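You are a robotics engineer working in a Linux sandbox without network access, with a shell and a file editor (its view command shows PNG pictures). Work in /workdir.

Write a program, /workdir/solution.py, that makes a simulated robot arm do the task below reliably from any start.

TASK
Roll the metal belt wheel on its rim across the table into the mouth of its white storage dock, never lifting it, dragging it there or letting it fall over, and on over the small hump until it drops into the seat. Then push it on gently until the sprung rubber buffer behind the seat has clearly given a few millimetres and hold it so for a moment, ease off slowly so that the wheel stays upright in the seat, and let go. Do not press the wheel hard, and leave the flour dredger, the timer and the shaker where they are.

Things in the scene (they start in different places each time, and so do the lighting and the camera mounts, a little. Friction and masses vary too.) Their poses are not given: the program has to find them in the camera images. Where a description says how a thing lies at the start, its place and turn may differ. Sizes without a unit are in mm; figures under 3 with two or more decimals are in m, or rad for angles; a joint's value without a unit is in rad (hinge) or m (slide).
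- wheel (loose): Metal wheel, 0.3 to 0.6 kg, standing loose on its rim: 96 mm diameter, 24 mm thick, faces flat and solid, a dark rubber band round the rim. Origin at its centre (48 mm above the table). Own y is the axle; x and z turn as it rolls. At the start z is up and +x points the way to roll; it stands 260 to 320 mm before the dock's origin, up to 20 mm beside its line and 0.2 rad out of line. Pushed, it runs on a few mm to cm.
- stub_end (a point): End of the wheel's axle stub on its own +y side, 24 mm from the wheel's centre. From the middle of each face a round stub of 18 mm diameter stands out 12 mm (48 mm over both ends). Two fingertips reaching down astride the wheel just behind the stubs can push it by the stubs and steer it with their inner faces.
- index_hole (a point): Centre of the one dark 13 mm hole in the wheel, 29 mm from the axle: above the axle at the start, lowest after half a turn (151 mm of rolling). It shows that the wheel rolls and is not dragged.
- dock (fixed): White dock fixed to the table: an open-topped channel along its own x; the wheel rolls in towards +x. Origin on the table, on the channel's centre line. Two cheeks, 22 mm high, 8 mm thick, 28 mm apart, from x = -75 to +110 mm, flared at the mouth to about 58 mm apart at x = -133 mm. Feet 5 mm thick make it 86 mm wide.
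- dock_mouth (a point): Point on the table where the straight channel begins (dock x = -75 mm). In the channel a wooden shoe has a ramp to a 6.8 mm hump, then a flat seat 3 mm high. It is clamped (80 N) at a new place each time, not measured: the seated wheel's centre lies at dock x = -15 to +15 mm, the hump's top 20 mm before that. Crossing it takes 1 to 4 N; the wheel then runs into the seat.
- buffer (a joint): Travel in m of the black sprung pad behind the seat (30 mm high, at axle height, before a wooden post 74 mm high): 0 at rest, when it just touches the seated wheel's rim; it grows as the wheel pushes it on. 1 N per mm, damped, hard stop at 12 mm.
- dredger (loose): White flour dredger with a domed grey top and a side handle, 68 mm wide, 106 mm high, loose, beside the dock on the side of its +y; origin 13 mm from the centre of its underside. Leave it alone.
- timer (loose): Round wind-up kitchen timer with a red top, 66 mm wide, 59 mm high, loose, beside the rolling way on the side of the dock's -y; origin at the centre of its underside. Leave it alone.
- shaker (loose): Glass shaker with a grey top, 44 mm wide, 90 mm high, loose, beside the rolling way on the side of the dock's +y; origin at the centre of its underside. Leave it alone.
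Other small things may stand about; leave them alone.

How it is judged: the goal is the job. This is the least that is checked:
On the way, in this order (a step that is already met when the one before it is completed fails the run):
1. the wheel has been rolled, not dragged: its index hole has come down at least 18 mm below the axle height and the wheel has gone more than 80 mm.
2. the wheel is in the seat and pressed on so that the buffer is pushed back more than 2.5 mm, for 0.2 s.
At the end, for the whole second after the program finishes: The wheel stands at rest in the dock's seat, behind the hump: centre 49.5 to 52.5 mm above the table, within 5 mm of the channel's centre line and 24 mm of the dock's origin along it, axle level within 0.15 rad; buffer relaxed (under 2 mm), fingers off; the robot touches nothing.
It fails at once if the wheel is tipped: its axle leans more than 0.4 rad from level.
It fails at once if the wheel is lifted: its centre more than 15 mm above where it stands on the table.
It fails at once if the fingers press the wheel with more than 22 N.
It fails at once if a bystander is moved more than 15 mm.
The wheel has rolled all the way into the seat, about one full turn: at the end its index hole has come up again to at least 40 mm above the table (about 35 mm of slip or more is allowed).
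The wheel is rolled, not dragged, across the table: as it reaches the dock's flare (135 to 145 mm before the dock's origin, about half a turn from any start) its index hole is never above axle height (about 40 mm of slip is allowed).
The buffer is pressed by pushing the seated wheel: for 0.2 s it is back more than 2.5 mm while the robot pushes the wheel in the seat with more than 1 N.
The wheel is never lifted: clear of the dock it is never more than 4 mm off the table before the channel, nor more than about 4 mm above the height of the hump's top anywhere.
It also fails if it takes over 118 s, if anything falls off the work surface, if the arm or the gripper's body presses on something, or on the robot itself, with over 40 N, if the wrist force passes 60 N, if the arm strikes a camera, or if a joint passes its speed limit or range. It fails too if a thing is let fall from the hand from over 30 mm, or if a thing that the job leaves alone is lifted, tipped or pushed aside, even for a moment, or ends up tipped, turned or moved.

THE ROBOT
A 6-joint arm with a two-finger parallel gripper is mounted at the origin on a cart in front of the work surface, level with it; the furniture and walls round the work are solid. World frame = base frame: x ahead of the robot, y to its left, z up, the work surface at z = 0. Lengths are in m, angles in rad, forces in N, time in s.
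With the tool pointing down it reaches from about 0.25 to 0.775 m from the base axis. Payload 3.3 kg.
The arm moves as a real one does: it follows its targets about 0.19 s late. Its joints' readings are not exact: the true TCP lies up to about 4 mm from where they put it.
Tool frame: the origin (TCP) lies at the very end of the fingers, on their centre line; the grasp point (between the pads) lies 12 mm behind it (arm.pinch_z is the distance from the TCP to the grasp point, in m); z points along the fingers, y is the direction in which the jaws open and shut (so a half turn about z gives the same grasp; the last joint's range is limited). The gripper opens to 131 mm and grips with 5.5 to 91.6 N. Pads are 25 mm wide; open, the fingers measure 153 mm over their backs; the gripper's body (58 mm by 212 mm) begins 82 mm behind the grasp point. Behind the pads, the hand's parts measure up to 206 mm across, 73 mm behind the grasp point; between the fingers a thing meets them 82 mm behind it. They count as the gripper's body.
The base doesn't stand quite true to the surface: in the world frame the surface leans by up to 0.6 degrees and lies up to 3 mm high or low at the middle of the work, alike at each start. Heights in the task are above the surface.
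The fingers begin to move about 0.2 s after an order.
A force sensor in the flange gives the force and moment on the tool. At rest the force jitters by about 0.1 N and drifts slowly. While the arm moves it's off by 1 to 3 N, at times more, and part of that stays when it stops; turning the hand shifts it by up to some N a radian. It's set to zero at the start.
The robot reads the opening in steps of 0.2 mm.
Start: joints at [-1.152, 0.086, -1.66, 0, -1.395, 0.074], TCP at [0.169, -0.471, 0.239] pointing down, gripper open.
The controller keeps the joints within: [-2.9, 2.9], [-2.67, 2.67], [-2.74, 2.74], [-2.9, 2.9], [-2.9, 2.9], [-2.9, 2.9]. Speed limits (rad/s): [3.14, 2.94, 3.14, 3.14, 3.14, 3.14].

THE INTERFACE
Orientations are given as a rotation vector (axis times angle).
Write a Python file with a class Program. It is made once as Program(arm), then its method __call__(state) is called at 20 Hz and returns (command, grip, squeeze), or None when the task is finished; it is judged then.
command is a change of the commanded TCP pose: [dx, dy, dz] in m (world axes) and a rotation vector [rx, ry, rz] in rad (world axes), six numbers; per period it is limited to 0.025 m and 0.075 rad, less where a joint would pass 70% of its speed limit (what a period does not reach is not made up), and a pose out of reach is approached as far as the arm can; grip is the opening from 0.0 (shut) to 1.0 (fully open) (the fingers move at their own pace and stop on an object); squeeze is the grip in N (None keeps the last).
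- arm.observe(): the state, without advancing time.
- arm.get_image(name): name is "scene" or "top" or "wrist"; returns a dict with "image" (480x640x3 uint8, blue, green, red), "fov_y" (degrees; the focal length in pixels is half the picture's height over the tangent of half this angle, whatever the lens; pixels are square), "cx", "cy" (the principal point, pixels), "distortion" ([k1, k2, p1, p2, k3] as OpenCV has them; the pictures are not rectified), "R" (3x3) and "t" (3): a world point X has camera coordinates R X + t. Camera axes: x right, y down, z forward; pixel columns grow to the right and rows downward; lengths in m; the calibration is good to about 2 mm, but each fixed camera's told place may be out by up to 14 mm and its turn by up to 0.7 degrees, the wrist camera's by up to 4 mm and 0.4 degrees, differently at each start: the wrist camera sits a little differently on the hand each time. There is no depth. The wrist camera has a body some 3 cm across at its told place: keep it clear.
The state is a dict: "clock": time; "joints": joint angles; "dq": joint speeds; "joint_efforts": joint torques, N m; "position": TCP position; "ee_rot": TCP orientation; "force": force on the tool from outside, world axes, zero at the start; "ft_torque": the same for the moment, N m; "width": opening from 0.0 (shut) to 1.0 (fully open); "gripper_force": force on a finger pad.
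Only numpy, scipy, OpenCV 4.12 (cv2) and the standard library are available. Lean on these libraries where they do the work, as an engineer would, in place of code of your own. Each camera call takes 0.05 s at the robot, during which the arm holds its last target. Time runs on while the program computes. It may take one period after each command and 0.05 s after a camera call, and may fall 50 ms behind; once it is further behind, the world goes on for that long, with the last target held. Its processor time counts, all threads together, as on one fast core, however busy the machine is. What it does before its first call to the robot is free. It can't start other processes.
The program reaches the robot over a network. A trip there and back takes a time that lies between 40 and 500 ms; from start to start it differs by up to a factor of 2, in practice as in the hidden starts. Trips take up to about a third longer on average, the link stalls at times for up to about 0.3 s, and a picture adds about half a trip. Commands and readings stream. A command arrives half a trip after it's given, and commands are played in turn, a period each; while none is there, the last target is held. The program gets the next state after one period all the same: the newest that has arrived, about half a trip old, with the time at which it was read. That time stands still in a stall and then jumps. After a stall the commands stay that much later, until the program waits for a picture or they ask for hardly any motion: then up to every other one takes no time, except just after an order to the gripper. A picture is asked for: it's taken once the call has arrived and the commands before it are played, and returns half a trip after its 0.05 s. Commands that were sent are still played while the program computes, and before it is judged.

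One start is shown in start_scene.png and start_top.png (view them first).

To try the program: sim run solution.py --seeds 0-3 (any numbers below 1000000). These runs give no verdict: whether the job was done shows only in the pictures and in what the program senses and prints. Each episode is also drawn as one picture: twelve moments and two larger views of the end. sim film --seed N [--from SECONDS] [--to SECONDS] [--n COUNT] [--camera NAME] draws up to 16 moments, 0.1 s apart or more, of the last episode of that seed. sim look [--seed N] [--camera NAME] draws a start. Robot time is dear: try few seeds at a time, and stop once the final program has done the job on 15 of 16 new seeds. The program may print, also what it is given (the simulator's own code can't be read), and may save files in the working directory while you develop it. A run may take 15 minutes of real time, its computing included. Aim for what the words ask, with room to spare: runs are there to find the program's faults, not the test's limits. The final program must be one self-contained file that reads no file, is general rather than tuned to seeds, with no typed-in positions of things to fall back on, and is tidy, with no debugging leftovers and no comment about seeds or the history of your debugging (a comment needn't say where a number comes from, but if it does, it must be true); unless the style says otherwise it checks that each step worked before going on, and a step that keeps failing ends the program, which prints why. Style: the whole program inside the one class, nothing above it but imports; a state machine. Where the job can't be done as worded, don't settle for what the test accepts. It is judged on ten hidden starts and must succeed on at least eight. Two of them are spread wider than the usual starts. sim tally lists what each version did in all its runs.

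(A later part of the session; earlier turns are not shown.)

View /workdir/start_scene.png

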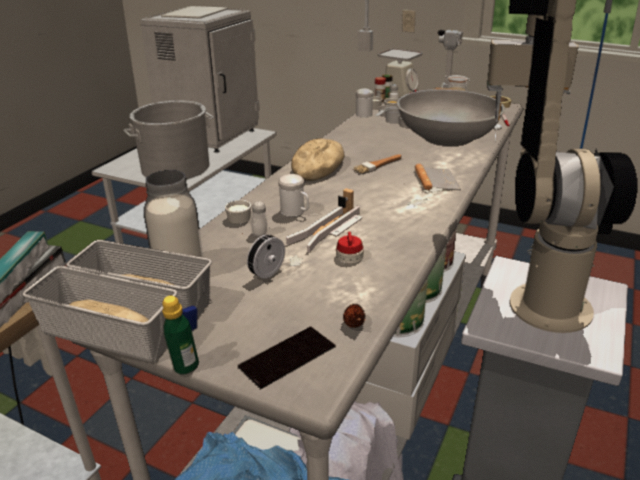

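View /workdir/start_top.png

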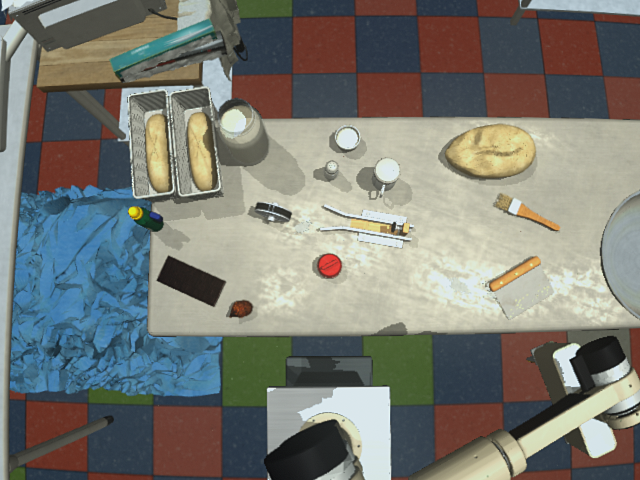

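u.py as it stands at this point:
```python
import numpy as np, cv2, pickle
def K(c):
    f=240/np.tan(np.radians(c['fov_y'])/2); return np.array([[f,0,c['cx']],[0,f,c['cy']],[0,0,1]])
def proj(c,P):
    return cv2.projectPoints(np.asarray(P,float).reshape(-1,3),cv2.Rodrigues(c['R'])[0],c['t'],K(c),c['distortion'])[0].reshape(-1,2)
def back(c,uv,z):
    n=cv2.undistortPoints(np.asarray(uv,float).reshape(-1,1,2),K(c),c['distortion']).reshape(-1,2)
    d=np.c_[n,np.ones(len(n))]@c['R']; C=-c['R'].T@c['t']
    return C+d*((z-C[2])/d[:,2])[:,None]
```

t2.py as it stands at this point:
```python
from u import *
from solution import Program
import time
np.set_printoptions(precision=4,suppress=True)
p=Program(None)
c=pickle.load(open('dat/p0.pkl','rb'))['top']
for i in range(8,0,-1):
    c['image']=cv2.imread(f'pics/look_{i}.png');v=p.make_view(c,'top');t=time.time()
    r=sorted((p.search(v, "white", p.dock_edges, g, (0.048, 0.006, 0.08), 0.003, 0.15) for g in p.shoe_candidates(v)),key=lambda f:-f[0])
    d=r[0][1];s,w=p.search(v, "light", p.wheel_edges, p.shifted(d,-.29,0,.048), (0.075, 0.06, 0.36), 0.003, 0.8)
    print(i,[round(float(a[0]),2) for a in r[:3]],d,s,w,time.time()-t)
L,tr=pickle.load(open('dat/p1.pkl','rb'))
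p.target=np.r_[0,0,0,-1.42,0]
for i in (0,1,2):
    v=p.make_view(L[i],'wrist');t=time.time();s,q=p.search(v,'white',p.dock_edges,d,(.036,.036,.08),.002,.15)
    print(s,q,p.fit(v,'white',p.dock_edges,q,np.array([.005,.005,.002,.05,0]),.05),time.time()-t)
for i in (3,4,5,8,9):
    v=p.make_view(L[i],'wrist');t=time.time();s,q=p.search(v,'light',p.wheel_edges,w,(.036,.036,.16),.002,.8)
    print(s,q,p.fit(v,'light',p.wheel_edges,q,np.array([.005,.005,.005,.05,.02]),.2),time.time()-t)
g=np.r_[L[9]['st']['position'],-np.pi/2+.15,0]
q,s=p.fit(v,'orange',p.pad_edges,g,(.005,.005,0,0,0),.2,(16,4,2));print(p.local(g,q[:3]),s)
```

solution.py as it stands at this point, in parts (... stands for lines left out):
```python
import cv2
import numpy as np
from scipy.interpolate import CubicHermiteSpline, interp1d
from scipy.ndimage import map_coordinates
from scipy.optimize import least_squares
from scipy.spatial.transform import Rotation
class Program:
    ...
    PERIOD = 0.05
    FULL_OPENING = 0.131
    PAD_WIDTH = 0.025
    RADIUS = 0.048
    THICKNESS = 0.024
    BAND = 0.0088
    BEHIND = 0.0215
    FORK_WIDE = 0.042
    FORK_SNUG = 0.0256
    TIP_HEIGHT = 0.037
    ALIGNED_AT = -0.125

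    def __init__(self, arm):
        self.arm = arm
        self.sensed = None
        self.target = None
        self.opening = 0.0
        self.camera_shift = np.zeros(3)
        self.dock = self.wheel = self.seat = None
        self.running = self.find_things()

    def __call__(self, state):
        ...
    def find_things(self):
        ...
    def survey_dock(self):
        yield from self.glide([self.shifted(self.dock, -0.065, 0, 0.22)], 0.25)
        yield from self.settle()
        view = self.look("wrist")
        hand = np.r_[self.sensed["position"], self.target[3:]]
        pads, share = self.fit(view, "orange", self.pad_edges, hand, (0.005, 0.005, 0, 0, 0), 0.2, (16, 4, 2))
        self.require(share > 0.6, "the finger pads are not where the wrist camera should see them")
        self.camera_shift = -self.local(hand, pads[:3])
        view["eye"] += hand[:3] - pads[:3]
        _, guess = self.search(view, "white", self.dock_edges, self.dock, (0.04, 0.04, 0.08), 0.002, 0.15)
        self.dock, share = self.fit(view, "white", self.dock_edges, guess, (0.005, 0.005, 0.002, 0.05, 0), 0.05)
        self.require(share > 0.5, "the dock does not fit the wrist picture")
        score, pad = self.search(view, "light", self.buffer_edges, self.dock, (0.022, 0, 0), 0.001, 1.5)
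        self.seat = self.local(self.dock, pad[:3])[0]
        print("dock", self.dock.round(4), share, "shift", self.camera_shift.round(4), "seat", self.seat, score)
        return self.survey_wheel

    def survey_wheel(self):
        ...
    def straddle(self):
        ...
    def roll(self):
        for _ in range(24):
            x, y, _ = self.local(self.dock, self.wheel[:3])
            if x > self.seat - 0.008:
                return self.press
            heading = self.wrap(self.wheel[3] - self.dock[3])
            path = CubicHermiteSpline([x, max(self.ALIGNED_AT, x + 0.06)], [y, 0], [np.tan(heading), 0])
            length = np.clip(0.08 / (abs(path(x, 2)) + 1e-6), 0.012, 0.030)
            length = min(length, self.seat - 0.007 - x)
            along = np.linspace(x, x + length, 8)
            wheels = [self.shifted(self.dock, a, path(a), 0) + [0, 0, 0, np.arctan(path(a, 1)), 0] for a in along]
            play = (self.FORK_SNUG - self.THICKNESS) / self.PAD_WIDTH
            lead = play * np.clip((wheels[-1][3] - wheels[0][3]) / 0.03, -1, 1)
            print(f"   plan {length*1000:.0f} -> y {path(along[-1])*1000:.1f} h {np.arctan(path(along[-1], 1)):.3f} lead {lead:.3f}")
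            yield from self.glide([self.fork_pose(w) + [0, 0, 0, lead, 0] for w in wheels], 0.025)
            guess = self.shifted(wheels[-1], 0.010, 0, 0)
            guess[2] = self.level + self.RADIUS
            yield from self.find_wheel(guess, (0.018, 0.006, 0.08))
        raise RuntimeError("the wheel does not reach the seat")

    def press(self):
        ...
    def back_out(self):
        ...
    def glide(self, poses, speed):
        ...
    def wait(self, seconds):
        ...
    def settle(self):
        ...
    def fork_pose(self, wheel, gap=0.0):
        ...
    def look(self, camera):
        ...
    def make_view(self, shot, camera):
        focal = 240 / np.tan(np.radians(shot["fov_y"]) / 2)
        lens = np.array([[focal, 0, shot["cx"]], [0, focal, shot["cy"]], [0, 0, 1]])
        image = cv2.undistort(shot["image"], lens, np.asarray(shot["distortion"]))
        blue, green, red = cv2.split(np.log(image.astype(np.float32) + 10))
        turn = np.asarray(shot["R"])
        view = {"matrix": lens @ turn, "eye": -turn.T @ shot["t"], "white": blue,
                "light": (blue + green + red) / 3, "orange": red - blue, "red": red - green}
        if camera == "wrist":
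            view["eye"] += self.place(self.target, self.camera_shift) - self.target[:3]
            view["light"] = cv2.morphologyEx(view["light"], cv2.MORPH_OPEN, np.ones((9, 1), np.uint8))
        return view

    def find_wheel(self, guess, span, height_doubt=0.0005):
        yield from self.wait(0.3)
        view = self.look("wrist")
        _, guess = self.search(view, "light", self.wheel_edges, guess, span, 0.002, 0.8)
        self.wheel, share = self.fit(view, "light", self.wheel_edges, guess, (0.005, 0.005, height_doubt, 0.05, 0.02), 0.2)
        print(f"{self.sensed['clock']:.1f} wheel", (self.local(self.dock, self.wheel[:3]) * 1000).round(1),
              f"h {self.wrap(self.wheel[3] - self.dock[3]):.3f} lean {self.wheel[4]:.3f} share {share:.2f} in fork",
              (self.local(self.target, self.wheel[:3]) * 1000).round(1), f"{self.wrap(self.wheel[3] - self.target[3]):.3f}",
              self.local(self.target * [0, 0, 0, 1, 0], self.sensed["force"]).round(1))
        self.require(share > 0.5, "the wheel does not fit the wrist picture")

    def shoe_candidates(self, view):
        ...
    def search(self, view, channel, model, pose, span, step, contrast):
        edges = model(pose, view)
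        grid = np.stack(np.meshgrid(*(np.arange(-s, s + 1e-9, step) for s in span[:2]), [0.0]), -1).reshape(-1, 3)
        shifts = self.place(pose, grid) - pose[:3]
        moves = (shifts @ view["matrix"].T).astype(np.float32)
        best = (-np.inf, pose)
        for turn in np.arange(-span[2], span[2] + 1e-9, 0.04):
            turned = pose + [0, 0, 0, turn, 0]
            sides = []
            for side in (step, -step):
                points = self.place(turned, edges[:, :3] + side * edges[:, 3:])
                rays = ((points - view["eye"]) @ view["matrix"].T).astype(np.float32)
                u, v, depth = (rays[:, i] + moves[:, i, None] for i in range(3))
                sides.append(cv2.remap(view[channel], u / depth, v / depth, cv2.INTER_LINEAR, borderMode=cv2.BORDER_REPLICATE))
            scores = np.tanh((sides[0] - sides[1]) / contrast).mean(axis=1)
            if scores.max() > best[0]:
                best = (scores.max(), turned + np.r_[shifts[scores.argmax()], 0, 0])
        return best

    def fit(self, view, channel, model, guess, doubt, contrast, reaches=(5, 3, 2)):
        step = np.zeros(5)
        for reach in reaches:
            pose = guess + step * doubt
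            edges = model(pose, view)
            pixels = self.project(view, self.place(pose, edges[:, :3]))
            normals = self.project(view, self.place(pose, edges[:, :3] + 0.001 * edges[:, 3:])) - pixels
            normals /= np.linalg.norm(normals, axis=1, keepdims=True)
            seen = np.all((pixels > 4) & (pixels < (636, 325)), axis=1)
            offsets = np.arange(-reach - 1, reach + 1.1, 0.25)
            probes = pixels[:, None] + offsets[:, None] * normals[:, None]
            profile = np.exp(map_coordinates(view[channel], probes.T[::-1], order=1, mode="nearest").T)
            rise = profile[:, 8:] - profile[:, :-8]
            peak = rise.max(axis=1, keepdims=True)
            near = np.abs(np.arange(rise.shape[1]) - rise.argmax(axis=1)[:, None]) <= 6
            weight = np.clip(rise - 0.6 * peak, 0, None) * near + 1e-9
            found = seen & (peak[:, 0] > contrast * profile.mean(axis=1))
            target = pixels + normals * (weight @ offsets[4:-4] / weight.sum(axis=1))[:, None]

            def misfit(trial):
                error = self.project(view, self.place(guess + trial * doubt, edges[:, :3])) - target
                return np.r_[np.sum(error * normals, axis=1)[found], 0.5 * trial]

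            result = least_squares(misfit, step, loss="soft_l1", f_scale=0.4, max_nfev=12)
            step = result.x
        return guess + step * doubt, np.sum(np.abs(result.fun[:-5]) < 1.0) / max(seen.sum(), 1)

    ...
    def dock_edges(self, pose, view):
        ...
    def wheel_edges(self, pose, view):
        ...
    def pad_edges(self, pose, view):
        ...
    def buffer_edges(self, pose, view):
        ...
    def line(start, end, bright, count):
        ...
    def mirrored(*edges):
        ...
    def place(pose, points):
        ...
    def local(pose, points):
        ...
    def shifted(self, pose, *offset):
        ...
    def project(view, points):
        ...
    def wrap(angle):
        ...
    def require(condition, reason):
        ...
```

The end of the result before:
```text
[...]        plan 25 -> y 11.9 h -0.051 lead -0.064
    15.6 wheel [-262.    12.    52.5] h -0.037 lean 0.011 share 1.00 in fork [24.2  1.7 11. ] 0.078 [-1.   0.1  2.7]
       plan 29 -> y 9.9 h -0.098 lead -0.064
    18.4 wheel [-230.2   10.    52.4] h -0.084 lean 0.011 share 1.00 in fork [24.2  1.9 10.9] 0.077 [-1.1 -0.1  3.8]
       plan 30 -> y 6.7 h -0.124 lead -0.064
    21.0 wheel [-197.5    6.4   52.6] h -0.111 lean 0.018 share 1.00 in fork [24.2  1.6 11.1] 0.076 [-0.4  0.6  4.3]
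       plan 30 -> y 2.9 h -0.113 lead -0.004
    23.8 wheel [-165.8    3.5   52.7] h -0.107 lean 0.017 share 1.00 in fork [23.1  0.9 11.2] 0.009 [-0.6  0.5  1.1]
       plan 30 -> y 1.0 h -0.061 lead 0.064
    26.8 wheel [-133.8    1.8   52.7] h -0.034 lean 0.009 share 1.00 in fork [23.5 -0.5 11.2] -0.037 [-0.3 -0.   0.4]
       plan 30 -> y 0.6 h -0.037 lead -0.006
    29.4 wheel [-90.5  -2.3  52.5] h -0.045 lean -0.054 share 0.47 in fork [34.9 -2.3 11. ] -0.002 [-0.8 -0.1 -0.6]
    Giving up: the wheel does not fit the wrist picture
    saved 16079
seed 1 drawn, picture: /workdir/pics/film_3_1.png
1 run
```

```bash
cd /workdir; cat > show.py <<'E'
import sys
from u import *
from solution import Program
S,tr=pickle.load(open(f'dat/r_{sys.argv[1]}.pkl','rb'))
idx=[int(a) for a in sys.argv[2:]] or range(1,len(S)-1)
p=Program(None);out=[]
for i in idx:
    c=S[i];n=S[min(i+1,len(S)-1)]
    p.target=c['target'];p.camera_shift=n['camera_shift'];v=p.make_view(c,'wrist')
    im=cv2.undistort(c['image'],K(c),c['distortion'])[0:340,240:400];s=2.4
    im=cv2.resize(im,None,fx=s,fy=s,interpolation=cv2.INTER_CUBIC)
    for m,q,col in((p.wheel_edges,n['wheel'],(0,255,0)),(p.dock_edges,n['dock'],(255,0,0))):
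        for u in p.project(v,p.place(q,m(q,v)[:,:3])):
            if abs(u).max()<2000: cv2.circle(im,(int((u[0]-240+.5)*s),int((u[1]+.5)*s)),1,col,-1)
    cv2.putText(im,f"{i} {c['state']}",(3,15),0,.5,(0,0,255));out.append(im)
while len(out)%5 and len(out)>5: out.append(out[0]*0)
cv2.imwrite('m.png',np.vstack([np.hstack(out[i:i+5]) for i in range(0,len(out),5)]))
E
python3 show.py 16079 1 2 3 4 5 6 7 8 9 10
```

View /workdir/m.png

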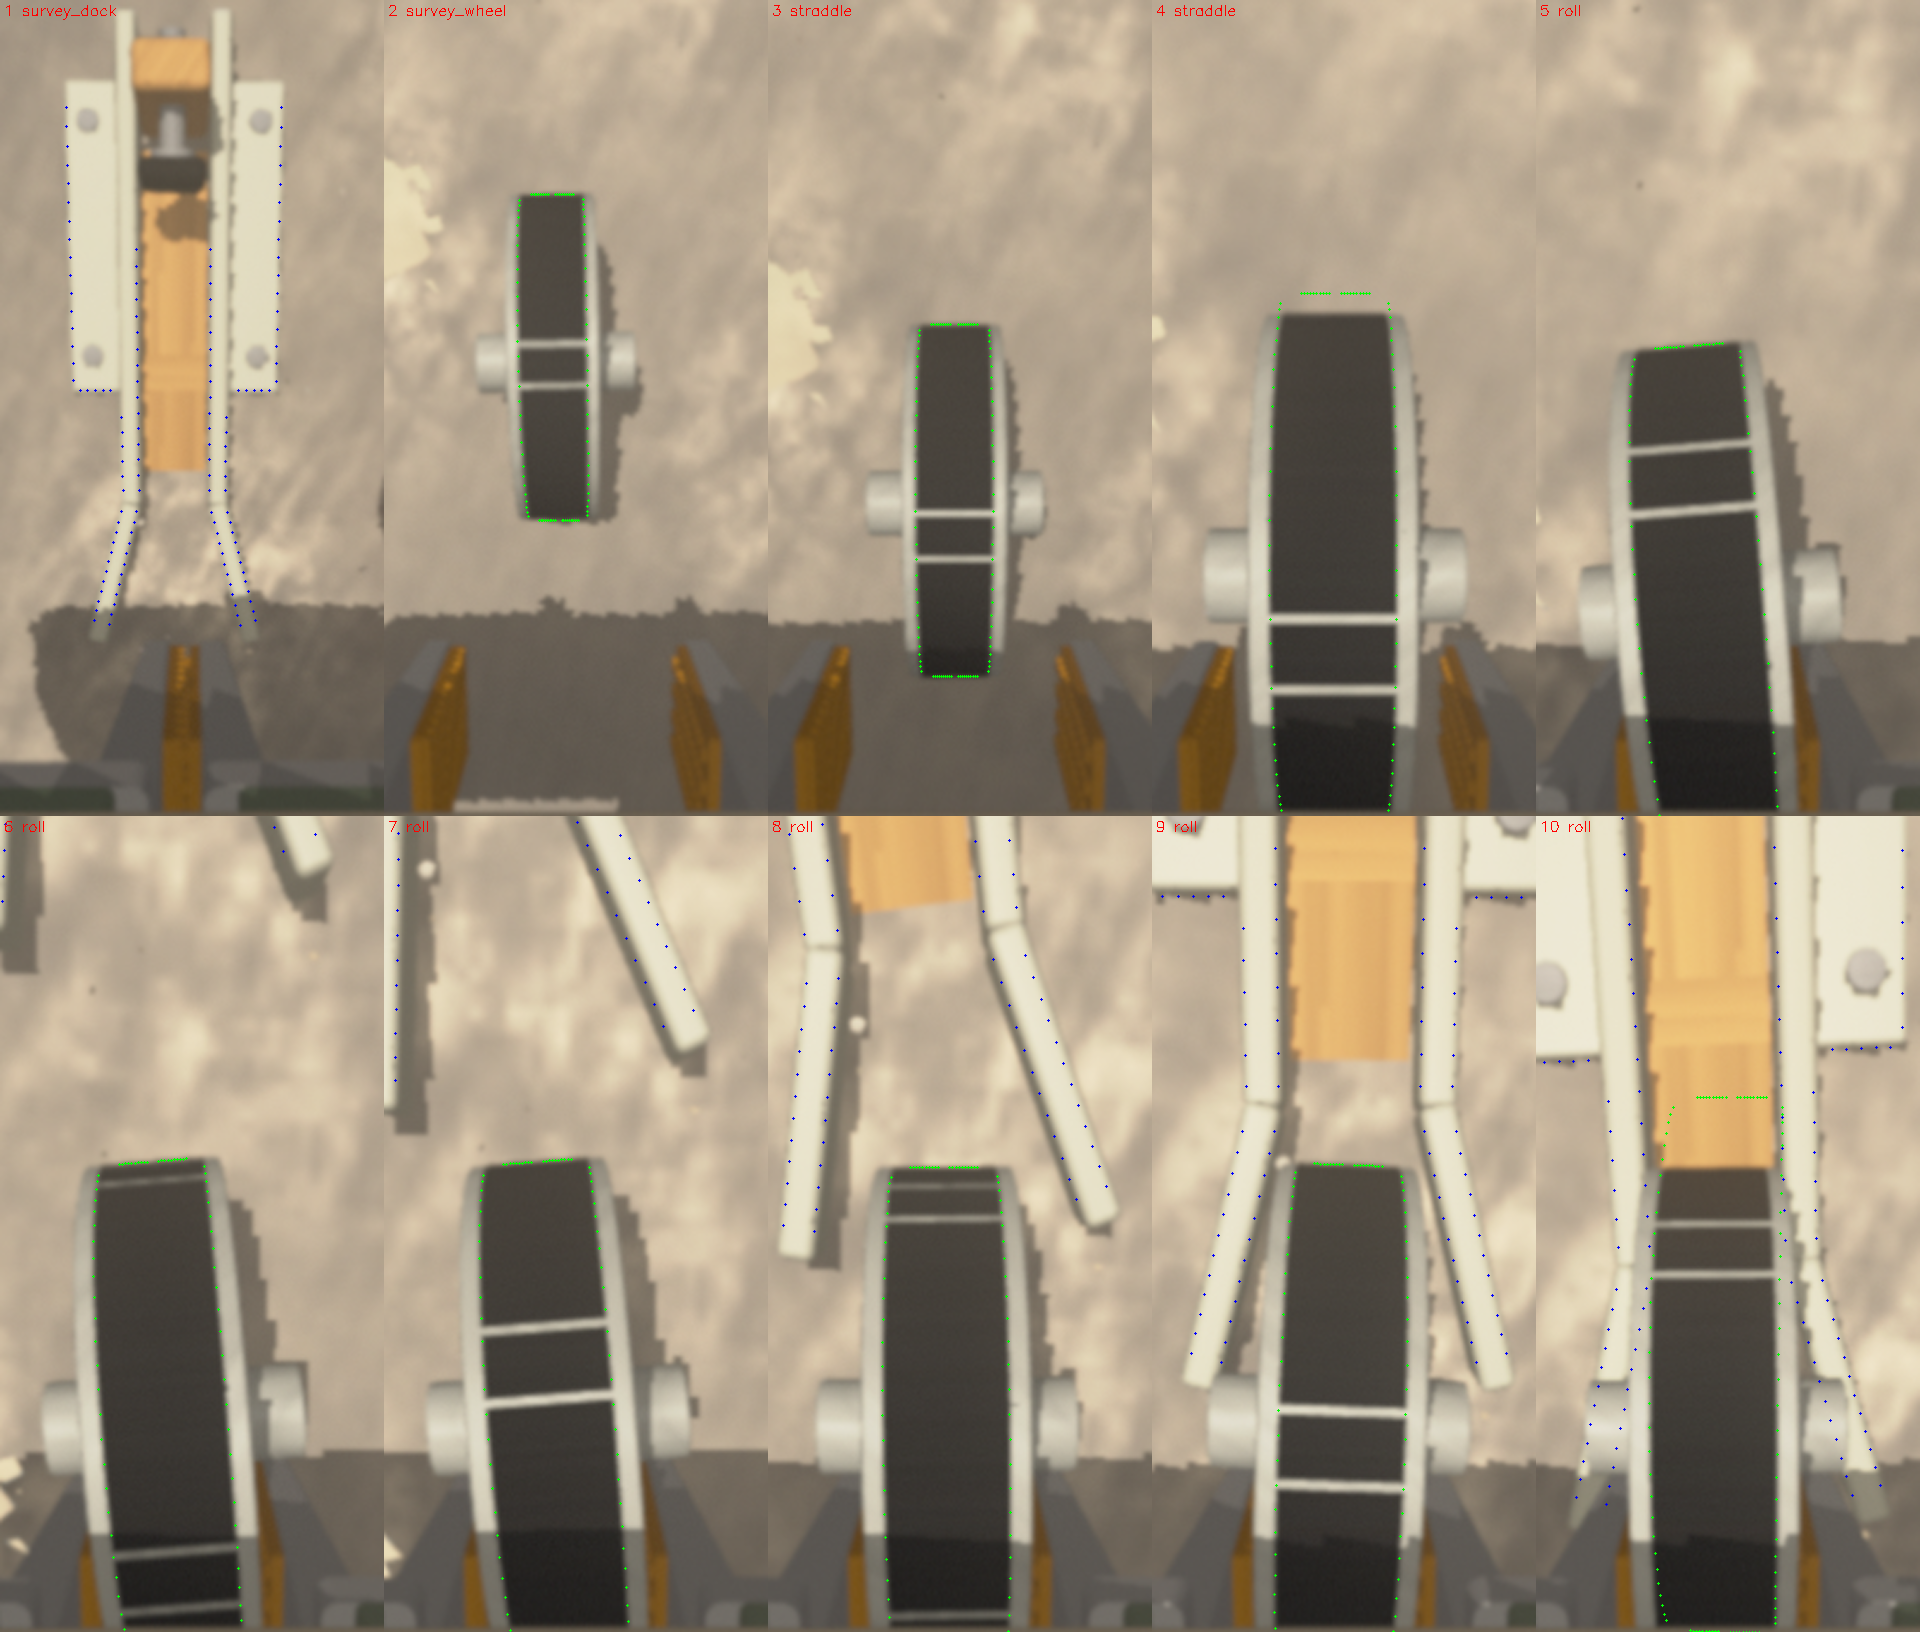

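```bash
cd /workdir; python3 - <<'E'
s=open('solution.py').read()
s=s.replace('''        edges = model(pose, view)
        grid =''','''        edges = model(pose, view)
        edges = edges[self.project(view, self.place(pose, edges[:, :3]))[:, 1] < view["rows"]]
        grid =''')
s=s.replace('(636, 325))','(636, view["rows"]))')
s=s.replace('"white": blue,\n','"rows": 476, "white": blue,\n')
s=s.replace('''        if camera == "wrist":
''','''        if camera == "wrist":
            view["rows"] = 315
''')
s=s.replace('reaches=(5, 3, 2)','reaches=(8, 4, 2)')
s=s.replace('''        score, pad = self.search(view, "light", self.buffer_edges, self.dock, (0.022, 0, 0), 0.001, 1.5)
''','''        score, pad = self.search(view, "orange", self.buffer_edges, self.dock, (0.022, 0, 0), 0.001, 0.4)
        pad, share = self.fit(view, "orange", self.buffer_edges, pad, (0.003, 0, 0, 0, 0), 0.1, (2,))
''')
s=s.replace('''            pose = guess + step * doubt
''','''            pose = moved(step)
''').replace('self.place(guess + trial * doubt, edges','self.place(moved(trial), edges').replace('return guess + step * doubt,','return moved(step),')
s=s.replace('''        step = np.zeros(5)
''','''        def moved(by):
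            return np.r_[self.place(guess, by[:3] * doubt[:3]), guess[3:] + by[3:] * doubt[3:]]

        step = np.zeros(5)
''')
s=s.replace('''            yield from self.find_wheel(guess, (0.018, 0.006, 0.08))
''','''            view = yield from self.find_wheel(guess, (0.018, 0.006, 0.08), 0.003)
            if -0.20 < along[-1] < -0.11:
                self.refit_dock(view)
            if along[-1] > self.seat - 0.0075:
                return self.press
''')
s=s.replace('''        self.require(share > 0.5, "the wheel does not fit the wrist picture")
''','''        self.require(share > 0.2, "the wheel does not fit the wrist picture")
        return view

    def refit_dock(self, view):
        edges = self.dock_edges(self.dock, view)
        edges = edges[edges[:, 0] > self.local(self.dock, self.wheel[:3])[0] + self.RADIUS + 0.005]
        dock, share = self.fit(view, "white", lambda *_: edges, self.dock, (0.002, 0.002, 0.0003, 0.001, 0), 0.05, (5, 3, 2))
        print("   refit", (self.local(self.dock, dock[:3]) * 1000).round(1), round(dock[3] - self.dock[3], 4), round(share, 2))
        if share > 0.5:
            self.dock = dock
''')
s=s.replace("TIP_HEIGHT = 0.037","TIP_HEIGHT = 0.036")
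open('solution.py','w').write(s)
E
python3 t2.py | tail -9; cat solution.py wrap.txt > dev.py; sim run dev.py --seeds 1
```

```text
0.9344169 [ 0.5446 -0.1873  0.     -1.3905  0.    ] (array([ 0.5442, -0.1874, -0.006 , -1.3917,  0.    ]), np.float64(0.9769230769230769)) 0.05901288986206055
0.91217595 [ 0.5446 -0.1873  0.     -1.3905  0.    ] (array([ 0.5443, -0.1876, -0.0049, -1.392 ,  0.    ]), np.float64(0.991869918699187)) 0.04769301414489746
0.8381693 [ 0.5446 -0.1873  0.     -1.3905  0.    ] (array([ 0.544 , -0.1884, -0.0056, -1.3939,  0.    ]), np.float64(0.9529411764705882)) 0.05688881874084473
0.68174493 [ 0.5045  0.1052  0.048  -1.3905  0.    ] (array([ 0.5039,  0.1045,  0.0443, -1.3748,  0.0071]), np.float64(1.0)) 0.05110764503479004
0.70305747 [ 0.5049  0.1033  0.048  -1.3905  0.    ] (array([ 0.5041,  0.1044,  0.0447, -1.3752,  0.0066]), np.float64(1.0)) 0.04921293258666992
0.68302315 [ 0.5025  0.1049  0.048  -1.3905  0.    ] (array([ 0.5033,  0.1066,  0.0547, -1.3764,  0.0105]), np.float64(0.76)) 0.05508780479431152
0.6827458 [ 0.5025  0.1049  0.048  -1.3905  0.    ] (array([ 0.503 ,  0.1067,  0.0551, -1.3746,  0.0041]), np.float64(0.79)) 0.07599902153015137
0.68188906 [ 0.5025  0.1049  0.048  -1.3905  0.    ] (array([ 0.5031,  0.1067,  0.0551, -1.3758,  0.0076]), np.float64(0.73)) 0.06305408477783203
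[-0.0024  0.0011  0.    ] 0.9473684210526315
seed 1: ran (59.31 s, 0.69 s of it while the program computed)
  peaks (forces smoothed over 0.04 s; joint_speed as a share of its limit): {'wrist_N': 17.2, 'joint_speed': 0.18}
  printed:
    dock [ 0.5437 -0.1894 -0.0058 -1.3919  0.    ] 1.0 shift [ 0.0024 -0.0011 -0.    ] seat -0.003973328212331709 0.5898054
    7.1 wheel [-294.    11.9   52.6] h 0.017 lean 0.006 share 0.97 in fork [  68.9    4.  -111.2] 0.016 [ 0.3  0.2 -0.1]
    8.9 wheel [-293.8   12.2   51.1] h 0.017 lean 0.007 share 1.00 in fork [ 29.7   0.4 -74.5] -0.000 [-0.6 -1.   0.4]
    11.5 wheel [-293.6   12.4   51.9] h 0.018 lean 0.006 share 1.00 in fork [29.7  0.2 11.3] 0.001 [ 0.7 -0.4  0.1]
       plan 26 -> y 11.9 h -0.050 lead -0.064
    15.5 wheel [-264.5   12.    52.2] h -0.037 lean 0.009 share 1.00 in fork [24.2  1.7 11.7] 0.077 [-0.9 -0.3  2.3]
       plan 30 -> y 9.9 h -0.097 lead -0.064
    18.4 wheel [-231.6    9.9   52.5] h -0.085 lean 0.016 share 1.00 in fork [24.3  1.8 11.9] 0.075 [-0.9 -0.1  2.8]
       plan 30 -> y 6.6 h -0.121 lead -0.064
    21.0 wheel [-198.8    6.4   52.6] h -0.110 lean 0.020 share 1.00 in fork [24.3  1.7 12. ] 0.075 [-0.3  1.   4.7]
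       plan 30 -> y 2.9 h -0.111 lead -0.003
    23.9 wheel [-166.5    3.6   52.8] h -0.098 lean 0.024 share 1.00 in fork [23.7  0.9 12.2] 0.016 [-0.8  0.7  1.4]
       refit [ 1.2 -0.5  0. ] -0.0009 1.0
       plan 30 -> y 1.2 h -0.072 lead 0.054
    26.6 wheel [-135.7    2.5   52.8] h -0.035 lean 0.009 share 1.00 in fork [23.4  0.1 12.2] -0.017 [-0.4 -0.   0.5]
       refit [0.5 0.2 0.3] -0.0005 1.0
       plan 30 -> y 0.8 h -0.045 lead -0.023
    29.3 wheel [-103.9    1.1   52.7] h -0.040 lean 0.005 share 1.00 in fork [23.8  0.9 12.5] 0.029 [-0.8 -0.3 -0.6]
       plan 30 -> y 0.2 h -0.017 lead 0.049
    32.2 wheel [-71.5   0.2  52.7] h -0.020 lean 0.008 share 0.98 in fork [23.8 -1.2 12.5] -0.052 [-1.2 -0.6  0.5]
       plan 30 -> y -0.0 h -0.000 lead 0.043
    34.6 wheel [-40.2   0.7  58.8] h 0.037 lean 0.009 share 1.00 in fork [22.9 -0.2 18.6] -0.006 [-1.4 -0.7  2.4]
       plan 22 -> y 0.8 h -0.019 lead -0.064
    37.3 wheel [-13.3   0.6  58.3] h -0.006 lean 0.010 share 0.98 in fork [26.4  1.6 18.1] 0.078 [ 1.  -0.6  1.3]
       plan 2 -> y 0.6 h -0.007 lead -0.003
    38.9 wheel [ 2.8  3.6 54.5] h -0.002 lean 0.058 share 0.81 in fork [35.2  3.3 14.3] 0.008 [-0.7 -0.2  0.3]
    0.003 [-2.7   1.82  2.1 ]
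    0 [-6.9   1.01  4.66]
    -0.002 [-8.49  0.66  6.5 ]
    -0.004 [-10.51  -0.26   9.04]
    -0.006 [-12.67  -0.21  11.54]
    -0.003 [-12.39   0.5   11.04]
    0 [-3.61  1.91  7.93]
    0.004 [ 0.33 -1.09 -0.22]
    saved 16079
seed 1 drawn, picture: /workdir/pics/film_4_1.png
1 run
```

```bash
cd /workdir; python3 show.py 16079 12 13 14 15 16 17 19 21 22 23; python3 -c "
from u import *
from solution import Program as P
S,tr=pickle.load(open('dat/r_16079.pkl','rb'))
np.set_printoptions(precision=1,suppress=True,linewidth=150)
d=S[-1]['dock']
m=tr[:,0]>32
print(np.c_[tr[m,0],P.local(d,tr[m,1:4])*1e3,P.local(d,tr[m,9:12])*1e3,P.local(d*[0,0,0,1,0],tr[m,4:7]),tr[m,7]*131,tr[m,8]][::4])
"
```

View /workdir/m.png

```text
[[ 32.2 -95.1   0.6 ...   0.6  25.7   0.3]
 [ 32.4 -95.1   0.6 ...   0.7  25.7   0.3]
 [ 32.6 -95.1   0.6 ...   0.7  25.7   0.3]
 ...
 [ 56.3 -29.2   0.1 ...  -1.2  41.9   0. ]
 [ 56.5 -29.2   0.1 ...  -0.9  41.9   0. ]
 [ 56.7 -29.1   0.2 ...  -0.7  41.9   0. ]]
```

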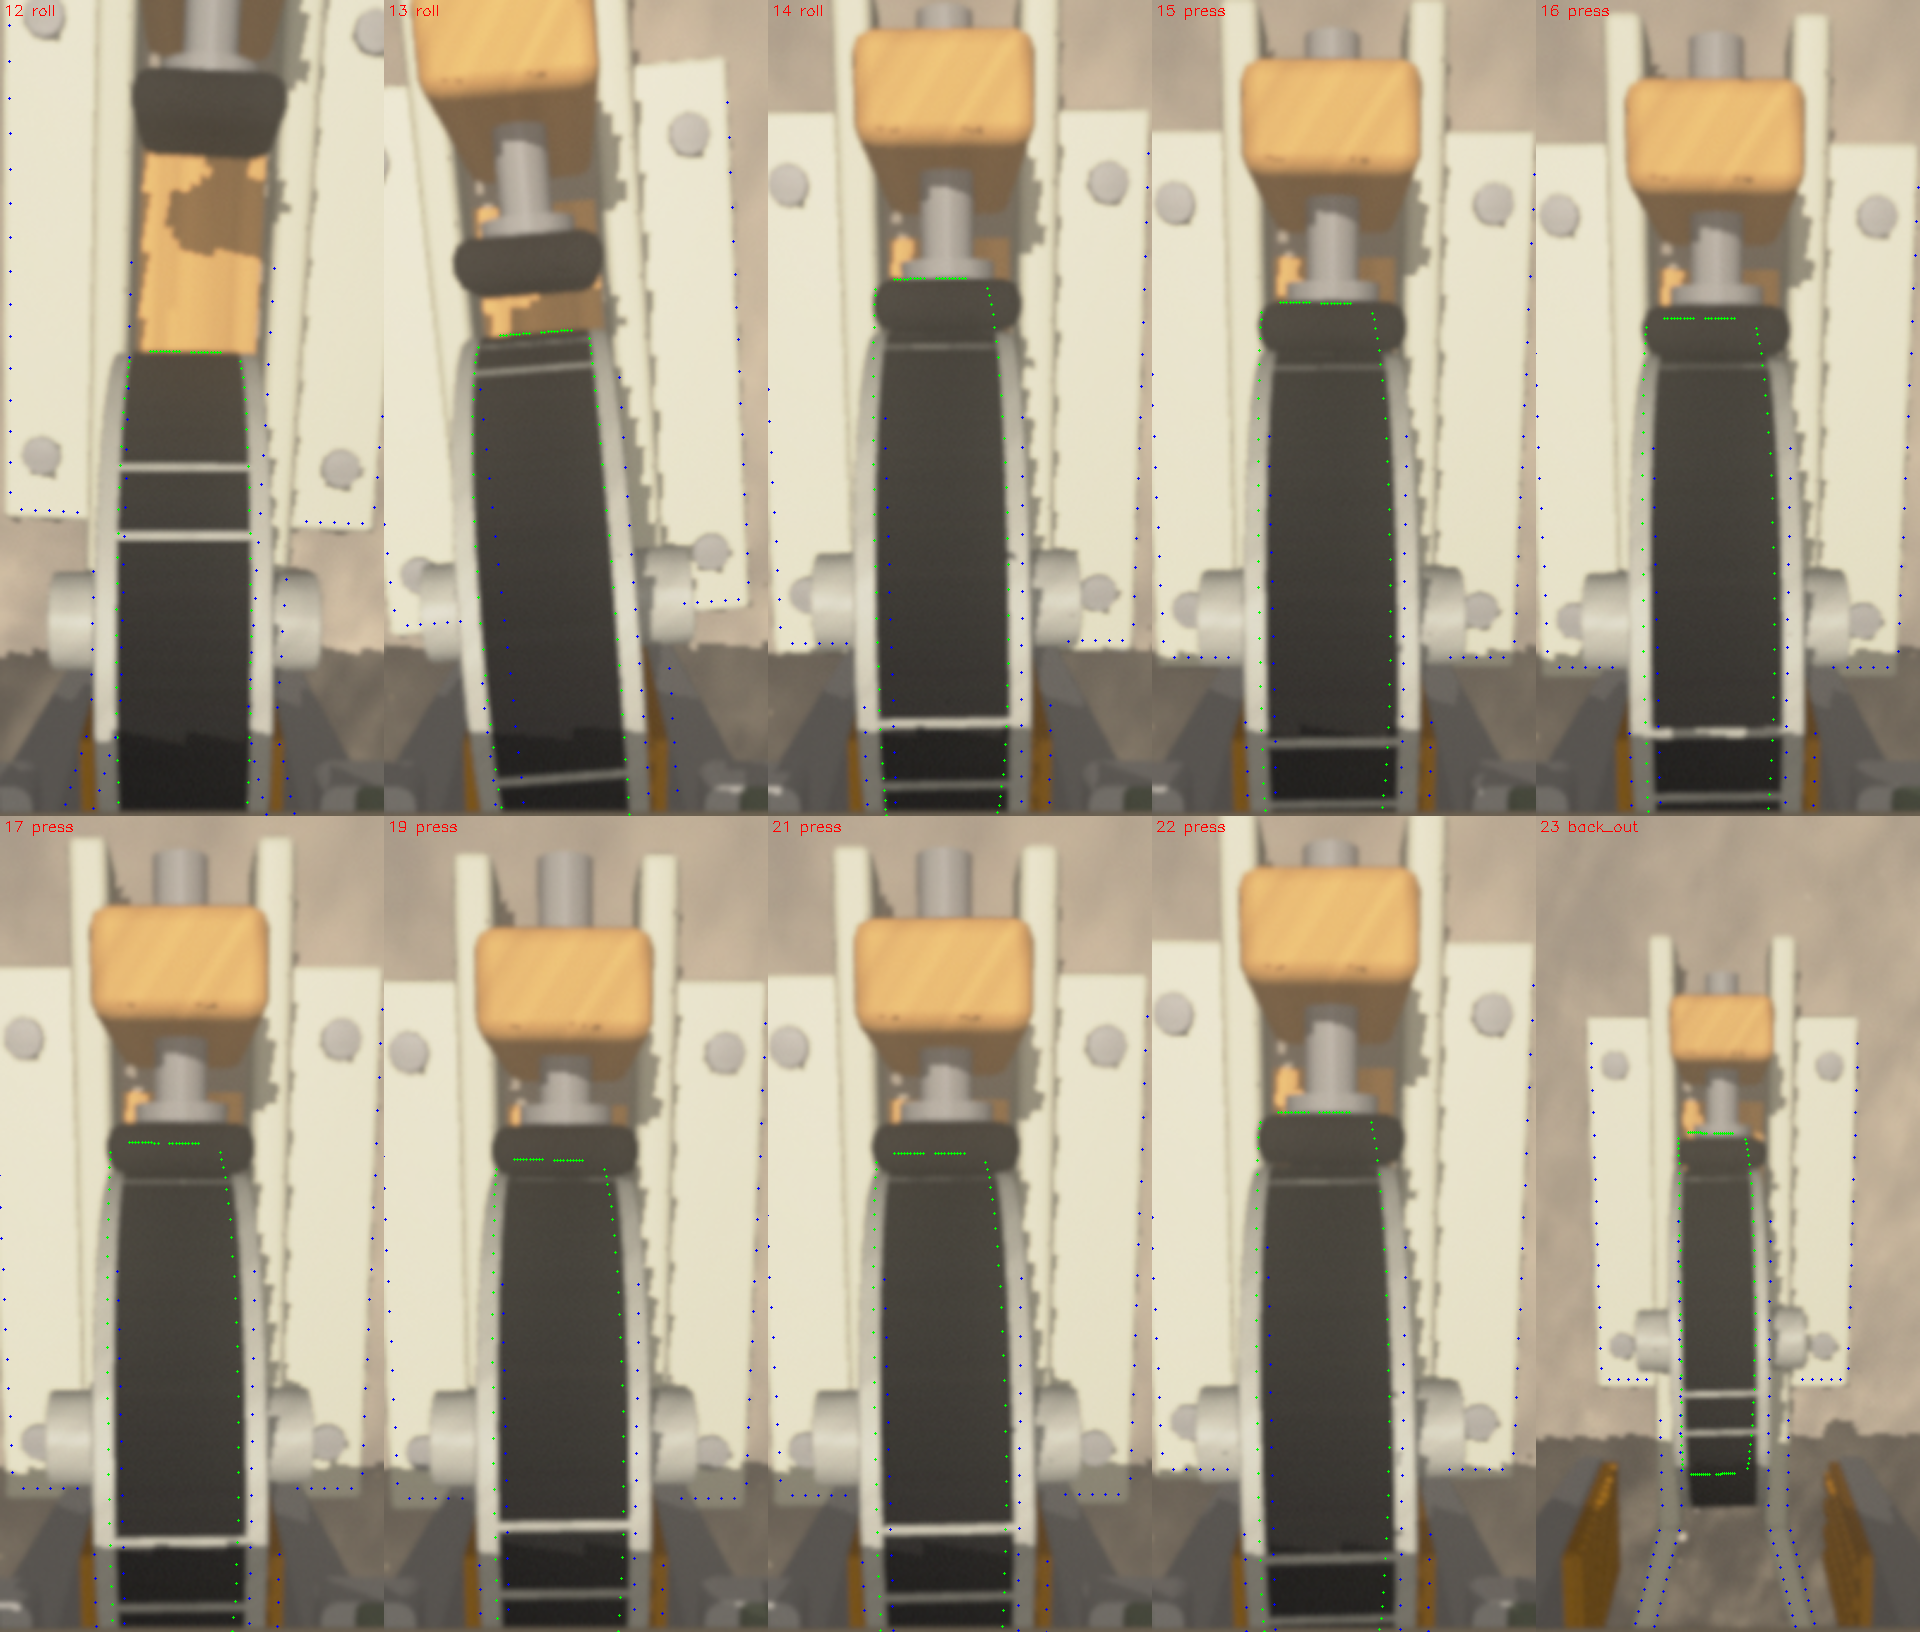

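```bash
cd /workdir; cat > tr.py <<'E'
from u import *
import sys
from solution import Program as P
S,tr=pickle.load(open(f'dat/r_{sys.argv[1]}.pkl','rb'))
np.set_printoptions(precision=1,suppress=True,linewidth=150,threshold=100000)
d=S[-1]['dock']
m=(tr[:,0]>float(sys.argv[2]))&(tr[:,0]<float(sys.argv[3]))
print(np.c_[tr[m,0],P.local(d,tr[m,1:4])*1e3,P.local(d,tr[m,9:12])*1e3,P.local(d*[0,0,0,1,0],tr[m,4:7]),tr[m,7]*131,tr[m,8]][::int(sys.argv[4])])
E
python3 tr.py 16079 32 56 3
```

```text
[[ 32.2 -95.1   0.6  40.7 -95.1   0.6  40.2  -1.2  -0.6   0.6  25.7   0.3]
 [ 32.3 -95.1   0.6  40.7 -93.6   0.6  40.2  -1.2  -0.4   0.6  25.7   0.3]
 [ 32.5 -95.1   0.6  40.7 -90.5   0.5  40.2  -1.3  -0.4   0.7  25.7   0.3]
 [ 32.7 -95.    0.6  40.7 -87.    0.4  40.2  -1.1  -0.5   0.7  25.7   0.3]
 [ 32.8 -94.    0.7  40.7 -83.5   0.3  40.2  -1.5  -0.1   0.1  25.7   0.2]
 [ 33.  -91.7   0.5  40.6 -80.    0.2  40.2  -1.   -0.6   1.4  25.7   0.2]
 [ 33.1 -88.9   0.3  40.6 -76.4   0.1  40.2  -1.3  -1.3   0.4  25.7   0.5]
 [ 33.3 -85.2   0.4  40.7 -72.8   0.1  40.2  -2.1  -0.6   2.9  25.7   1.1]
 [ 33.4 -82.3   0.4  40.7 -69.2   0.   40.2  -1.4  -0.7   1.2  25.7   0.9]
 [ 33.6 -78.3   0.3  40.6 -65.6  -0.   40.2  -2.2  -0.9   1.7  25.7   0.8]
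 [ 33.7 -74.7   0.2  40.6 -63.5  -0.   40.2  -2.1  -0.3   1.6  25.7   0.8]
 [ 33.9 -70.9   0.1  40.6 -63.   -0.   40.2  -1.6  -0.7   1.3  25.7   0.7]
 [ 34.  -67.5   0.   40.6 -63.   -0.   40.2  -0.7  -0.2   1.   25.7   0.7]
 [ 34.2 -64.8   0.   40.6 -63.   -0.   40.2  -1.7  -0.2   1.1  25.7   0.7]
 [ 34.8 -63.   -0.   40.6 -62.8  -0.   40.2  -1.3  -0.7   1.7  25.7   0.7]
 [ 35.  -62.9  -0.   40.6 -62.4  -0.   40.2  -1.4  -0.6   2.3  25.7   0.7]
 [ 35.1 -62.9  -0.   40.6 -61.8  -0.1  40.2  -1.5  -0.8   2.   25.7   0.7]
 [ 35.2 -62.8   0.   40.6 -59.9   0.1  40.2  -1.5  -0.8   1.9  25.7   0.6]
 [ 35.4 -62.4   0.1  40.7 -57.3   0.4  40.2  -1.3   0.4   1.4  25.7   0.5]
 [ 35.5 -62.    0.1  40.6 -54.6   0.6  40.2  -0.8   0.1   0.7  25.7   0.4]
 [ 35.7 -60.9   0.1  40.6 -51.8   0.8  40.2  -1.3   0.2   2.   25.7   0.6]
 [ 35.9 -58.3   0.4  40.7 -48.9   1.   40.2  -1.6  -0.5   1.4  25.7   0.6]
 [ 36.  -55.8   0.5  40.6 -46.    1.1  40.2  -0.4  -0.7   0.8  25.7   0.4]
 [ 36.2 -53.2   0.7  40.6 -42.9   1.2  40.2  -1.4  -0.7   0.8  25.7   0.8]
 [ 36.3 -50.3   0.9  40.7 -40.6   1.2  40.2  -0.8  -0.8   1.3  25.7   0.8]
 [ 36.5 -47.2   1.   40.6 -39.8   1.2  40.2  -0.3  -0.5   0.8  25.7   0.7]
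 [ 36.6 -44.3   1.1  40.7 -39.8   1.2  40.2  -0.2  -0.7   1.3  25.7   0.8]
 [ 36.8 -41.6   1.2  40.6 -39.8   1.2  40.2   0.2   0.1   0.8  25.7   0.8]
 [ 37.4 -39.5   1.2  40.7 -39.4   1.2  40.2   0.8  -0.7   1.2  25.7   0.8]
 [ 37.6 -39.5   1.2  40.7 -38.4   1.1  40.2   0.9  -0.7   1.   25.7   0.8]
 [ 37.7 -39.5   1.2  40.7 -37.1   1.   40.2   0.8  -0.9   1.   25.7   0.8]
 [ 37.9 -39.3   1.2  40.7 -35.7   0.8  40.2   0.7  -1.    0.6  25.7   0.7]
 [ 38.  -38.5   1.2  40.6 -34.1   0.7  40.2   0.1  -0.6  -0.2  25.7   0.2]
 [ 38.2 -37.4   0.9  40.6 -32.6   0.7  40.2  -0.9   0.2   0.1  25.7   0.2]
 [ 38.3 -36.1   0.8  40.6 -32.5   0.7  40.2   0.2  -0.3  -0.   25.7   0.2]
 [ 38.5 -34.7   0.7  40.6 -32.5   0.7  40.2  -0.6  -0.2  -0.2  25.7   0.1]
 [ 38.9 -32.2   0.7  40.6 -32.4   0.7  40.2  -0.7  -0.2   0.3  25.7   0.1]
 [ 39.2 -32.2   0.7  40.7 -32.    0.6  40.2  -0.6   0.1   0.7  25.7   0. ]
 [ 39.4 -32.2   0.7  40.7 -31.3   0.5  40.2  -0.6   0.2   0.5  25.7   0. ]
 [ 39.5 -32.1   0.7  40.7 -30.6   0.4  40.2  -0.6  -0.1   0.6  25.7   0. ]
 [ 39.7 -31.9   0.7  40.8 -29.9   0.3  40.2  -0.7  -0.2   0.4  25.7   0. ]
 [ 39.8 -31.3   0.7  40.7 -29.2   0.1  40.2  -1.   -0.3   0.1  25.7   0.1]
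 [ 40.  -30.7   0.6  40.6 -28.6   0.   40.2  -0.7  -0.4   0.1  25.7   0.2]
 [ 40.1 -30.    0.4  40.7 -28.5   0.   40.2  -1.3   0.   -0.1  25.7   0.4]
 [ 40.3 -29.5   0.3  40.7 -28.5   0.   40.2  -1.3   0.2   0.1  25.7   0.5]
 [ 40.4 -28.9   0.3  40.7 -28.5   0.   40.2  -1.9   0.4   0.3  25.7   0.5]
 [ 40.5 -28.6   0.2  40.7 -28.5   0.   40.2  -2.3   0.6   0.5  25.7   0.7]
 [ 40.7 -28.3   0.1  40.8 -28.5   0.   40.2  -2.5   1.3   1.2  25.7   1.2]
 [ 41.4 -28.3   0.1  40.7 -28.2   0.   40.2  -2.8   1.7   2.3  25.7   1.4]
 [ 41.6 -28.3   0.1  40.7 -27.6  -0.   40.2  -3.    1.7   2.2  25.7   1.4]
 [ 41.7 -28.3   0.1  40.7 -26.7   0.   40.2  -2.9   1.6   2.2  25.7   1.4]
 [ 41.9 -28.3   0.1  40.7 -25.9   0.   40.2  -2.6   1.9   2.6  25.7   1.4]
 [ 42.  -27.9   0.   40.6 -25.5  -0.   40.2  -4.1   1.9   2.6  25.7   1.9]
 [ 42.2 -27.2   0.1  40.6 -25.5   0.   40.2  -4.5   1.5   4.   25.7   2.4]
 [ 42.3 -26.5   0.1  40.7 -25.5   0.   40.2  -5.4   1.5   4.4  25.7   2.9]
 [ 42.5 -25.9   0.1  40.7 -25.5   0.   40.2  -6.3   1.3   4.7  25.7   3.3]
 [ 42.6 -25.8   0.1  40.7 -25.5   0.   40.2  -6.5   1.1   4.9  25.7   3.4]
 [ 43.3 -25.8   0.1  40.7 -25.4  -0.   40.2  -6.9   1.2   4.7  25.7   3.4]
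 [ 43.4 -25.7   0.1  40.7 -24.8   0.   40.2  -6.8   1.    4.7  25.7   3.4]
 [ 43.6 -25.8   0.1  40.7 -23.9   0.   40.2  -6.7   1.1   4.6  25.7   3.4]
 [ 43.8 -25.7   0.1  40.7 -23.5   0.   40.2  -6.6   1.1   4.5  25.7   3.4]
 [ 43.9 -25.5   0.2  40.7 -23.5   0.   40.2  -6.6   0.8   5.3  25.7   3.5]
 [ 44.  -25.1   0.1  40.8 -23.5   0.   40.2  -7.4   0.8   5.9  25.7   3.9]
 [ 44.2 -24.5   0.2  40.8 -23.5   0.   40.2  -8.1   1.    7.1  25.7   4.4]
 [ 44.4 -24.4   0.2  40.8 -23.5   0.   40.2  -8.4   0.7   6.6  25.7   4.4]
 [ 45.  -24.3   0.2  40.8 -23.4   0.   40.2  -8.4   0.7   6.6  25.7   4.5]
 [ 45.1 -24.4   0.2  40.8 -22.8   0.   40.2  -8.5   0.7   6.6  25.7   4.5]
 [ 45.3 -24.4   0.2  40.8 -21.9   0.   40.2  -8.4   0.7   6.7  25.7   4.5]
 [ 45.4 -24.3   0.2  40.8 -21.5   0.   40.2  -8.5   0.6   6.8  25.7   4.5]
 [ 45.6 -23.9   0.2  40.9 -21.5   0.   40.2  -9.1   0.7   7.4  25.7   5. ]
 [ 45.7 -23.4   0.2  40.9 -21.5   0.   40.2  -9.2   0.3   8.   25.7   5.3]
 [ 45.9 -23.1   0.2  40.9 -21.5   0.   40.2 -10.   -0.1   8.5  25.7   5.5]
 [ 46.  -22.9   0.2  40.9 -21.5   0.   40.2 -10.6  -0.1   8.9  25.7   5.6]
 [ 46.7 -22.9   0.2  41.  -21.4   0.   40.2 -10.6  -0.5   8.9  25.7   5.6]
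 [ 46.8 -22.9   0.2  41.  -20.8  -0.   40.2 -10.5  -0.2   8.9  25.7   5.6]
 [ 46.9 -22.9   0.2  41.  -19.9   0.   40.2 -10.6  -0.2   9.1  25.7   5.6]
 [ 47.1 -22.9   0.2  41.  -19.5  -0.   40.2 -10.7  -0.2   9.1  25.7   5.6]
 [ 47.2 -22.6   0.3  41.  -19.5   0.   40.2 -11.   -0.4   9.3  25.7   5.8]
 [ 47.4 -22.1   0.3  41.  -19.5   0.   40.2 -11.6  -0.3  10.5  25.7   6.3]
 [ 47.6 -21.7   0.3  41.1 -19.5   0.   40.2 -12.4  -0.1  11.   25.7   6.6]
 [ 47.7 -21.5   0.3  41.1 -19.5   0.   40.2 -12.4  -0.4  11.3  25.7   6.7]
 [ 48.4 -21.5   0.3  41.1 -19.6  -0.   40.2 -12.6  -0.2  11.4  25.7   6.7]
 [ 48.6 -21.5   0.3  41.1 -20.1  -0.   40.2 -12.5  -0.2  11.6  25.7   6.7]
 [ 48.7 -21.5   0.3  41.1 -21.    0.   40.2 -12.7  -0.1  11.4  25.7   6.7]
 [ 48.9 -21.5   0.3  41.1 -21.8   0.   40.2 -12.6   0.   11.3  25.7   6.7]
 [ 49.  -21.5   0.3  41.1 -22.4   0.   40.2 -12.4  -0.1  11.6  25.7   6.7]
 [ 49.2 -21.5   0.3  41.1 -22.5   0.   40.2 -12.8   0.   11.6  25.7   6.7]
 [ 49.3 -21.5   0.3  41.1 -22.5   0.   40.2 -12.6   0.3  11.1  25.7   6.6]
 [ 49.5 -21.5   0.3  41.1 -22.5   0.   40.2 -12.6   0.6  11.   25.7   6.6]
 [ 49.6 -21.5   0.3  41.1 -22.5   0.   40.2 -12.5   0.5  11.1  25.7   6.6]
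 [ 49.8 -21.5   0.3  41.1 -22.5   0.   40.2 -12.4   0.8  11.1  25.7   6.6]
 [ 50.4 -21.5   0.3  41.1 -22.9   0.   40.2 -12.4   0.5  11.2  25.7   6.6]
 [ 50.5 -21.5   0.3  41.1 -23.7  -0.   40.2 -12.5   0.5  11.   25.7   6.6]
 [ 50.7 -21.5   0.3  41.1 -24.6   0.   40.2 -12.3   0.6  11.3  25.7   6.6]
 [ 50.8 -21.5   0.3  41.1 -25.2  -0.   40.2 -12.3   0.7  11.   25.7   6.5]
 [ 51.  -21.5   0.3  41.1 -25.5   0.   40.2 -12.4   0.9  11.3  25.7   6.5]
 [ 51.1 -21.8   0.4  41.  -25.5   0.   40.2  -7.5   0.    9.8  25.7   4.7]
 [ 51.3 -22.2   0.3  40.8 -25.5   0.   40.2  -4.2   1.6   7.4  25.7   3.7]
 [ 51.5 -22.6   0.2  40.6 -25.5   0.   40.2  -3.9   2.    8.   25.7   4. ]
 [ 51.6 -22.7   0.2  40.6 -25.5   0.   40.2  -3.6   1.8   7.8  25.7   4.1]
 [ 52.2 -22.7   0.2  40.6 -25.7  -0.   40.2  -3.5   1.9   7.8  25.7   4.1]
 [ 52.4 -22.7   0.2  40.6 -26.4   0.   40.2  -3.5   1.9   7.8  25.7   4.1]
 [ 52.5 -22.7   0.2  40.6 -27.3   0.   40.2  -3.6   2.    7.8  25.7   4.1]
 [ 52.7 -22.7   0.2  40.6 -28.2   0.   40.2  -3.3   1.6   7.6  25.7   3.8]
 [ 52.8 -23.5  -0.1  40.2 -29.1   0.   40.2  -3.7   2.6   7.6  25.7   4.3]
 [ 53.  -24.1  -0.3  40.1 -29.4   0.   40.2  -2.5   2.3   6.5  25.7   4.4]
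 [ 53.1 -24.8  -0.5  40.  -29.5   0.   40.2  -1.7   2.3   5.1  25.7   4.2]
 [ 53.3 -26.4  -0.6  39.7 -29.5   0.   40.2  -0.4   1.3   3.3  25.7   3.1]
 [ 53.4 -28.4  -1.1  39.7 -29.5   0.   40.2   0.4   0.1  -1.   25.7   2. ]
 [ 53.6 -29.1  -1.   39.9 -29.5   0.   40.2  -0.   -0.5  -0.7  25.7   0.4]
 [ 54.2 -29.3  -0.1  40.6 -29.5   0.   40.2   0.2  -0.9  -0.4  25.7   0.2]
 [ 54.4 -29.3  -0.1  40.6 -29.5   0.   40.2   0.3  -1.1  -0.3  25.7   0.2]
 [ 54.5 -29.3  -0.   40.6 -29.5   0.   40.2   0.2  -1.1  -0.4  25.7   0.2]
 [ 54.6 -29.3  -0.   40.6 -29.5   0.   40.2   0.3  -1.1  -0.3  25.7   0.1]
 [ 54.8 -29.3  -0.   40.6 -29.5   0.   40.2   0.3  -1.3  -0.4  40.8   0.1]
 [ 54.9 -29.3  -0.1  40.6 -29.5   0.   40.5  -0.1  -1.4  -0.   41.9   0.1]
 [ 55.1 -29.3  -0.   40.6 -29.5   0.   45.5  -0.   -1.4  -0.1  41.9   0.1]
 [ 55.2 -29.3  -0.   40.6 -29.5   0.   56.2  -0.2  -1.5  -0.1  41.9   0.1]
 [ 55.4 -29.3  -0.   40.7 -29.5   0.   68.2   0.   -1.4  -0.   41.9   0.1]
 [ 55.6 -29.    0.5  43.  -29.5   0.   80.2  -0.6   0.2  -0.4  41.9   0.1]
 [ 55.7 -30.   -1.8  50.3 -29.5   0.   92.2   0.1  -0.3  -1.2  41.9   0. ]
 [ 55.8 -29.4  -0.4  60.6 -29.5   0.  104.2   0.6  -0.2  -0.3  41.9   0. ]
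 [ 56.  -29.2   0.1  70.6 -29.5   0.  116.2  -0.4  -0.2  -1.2  41.9   0. ]]
```

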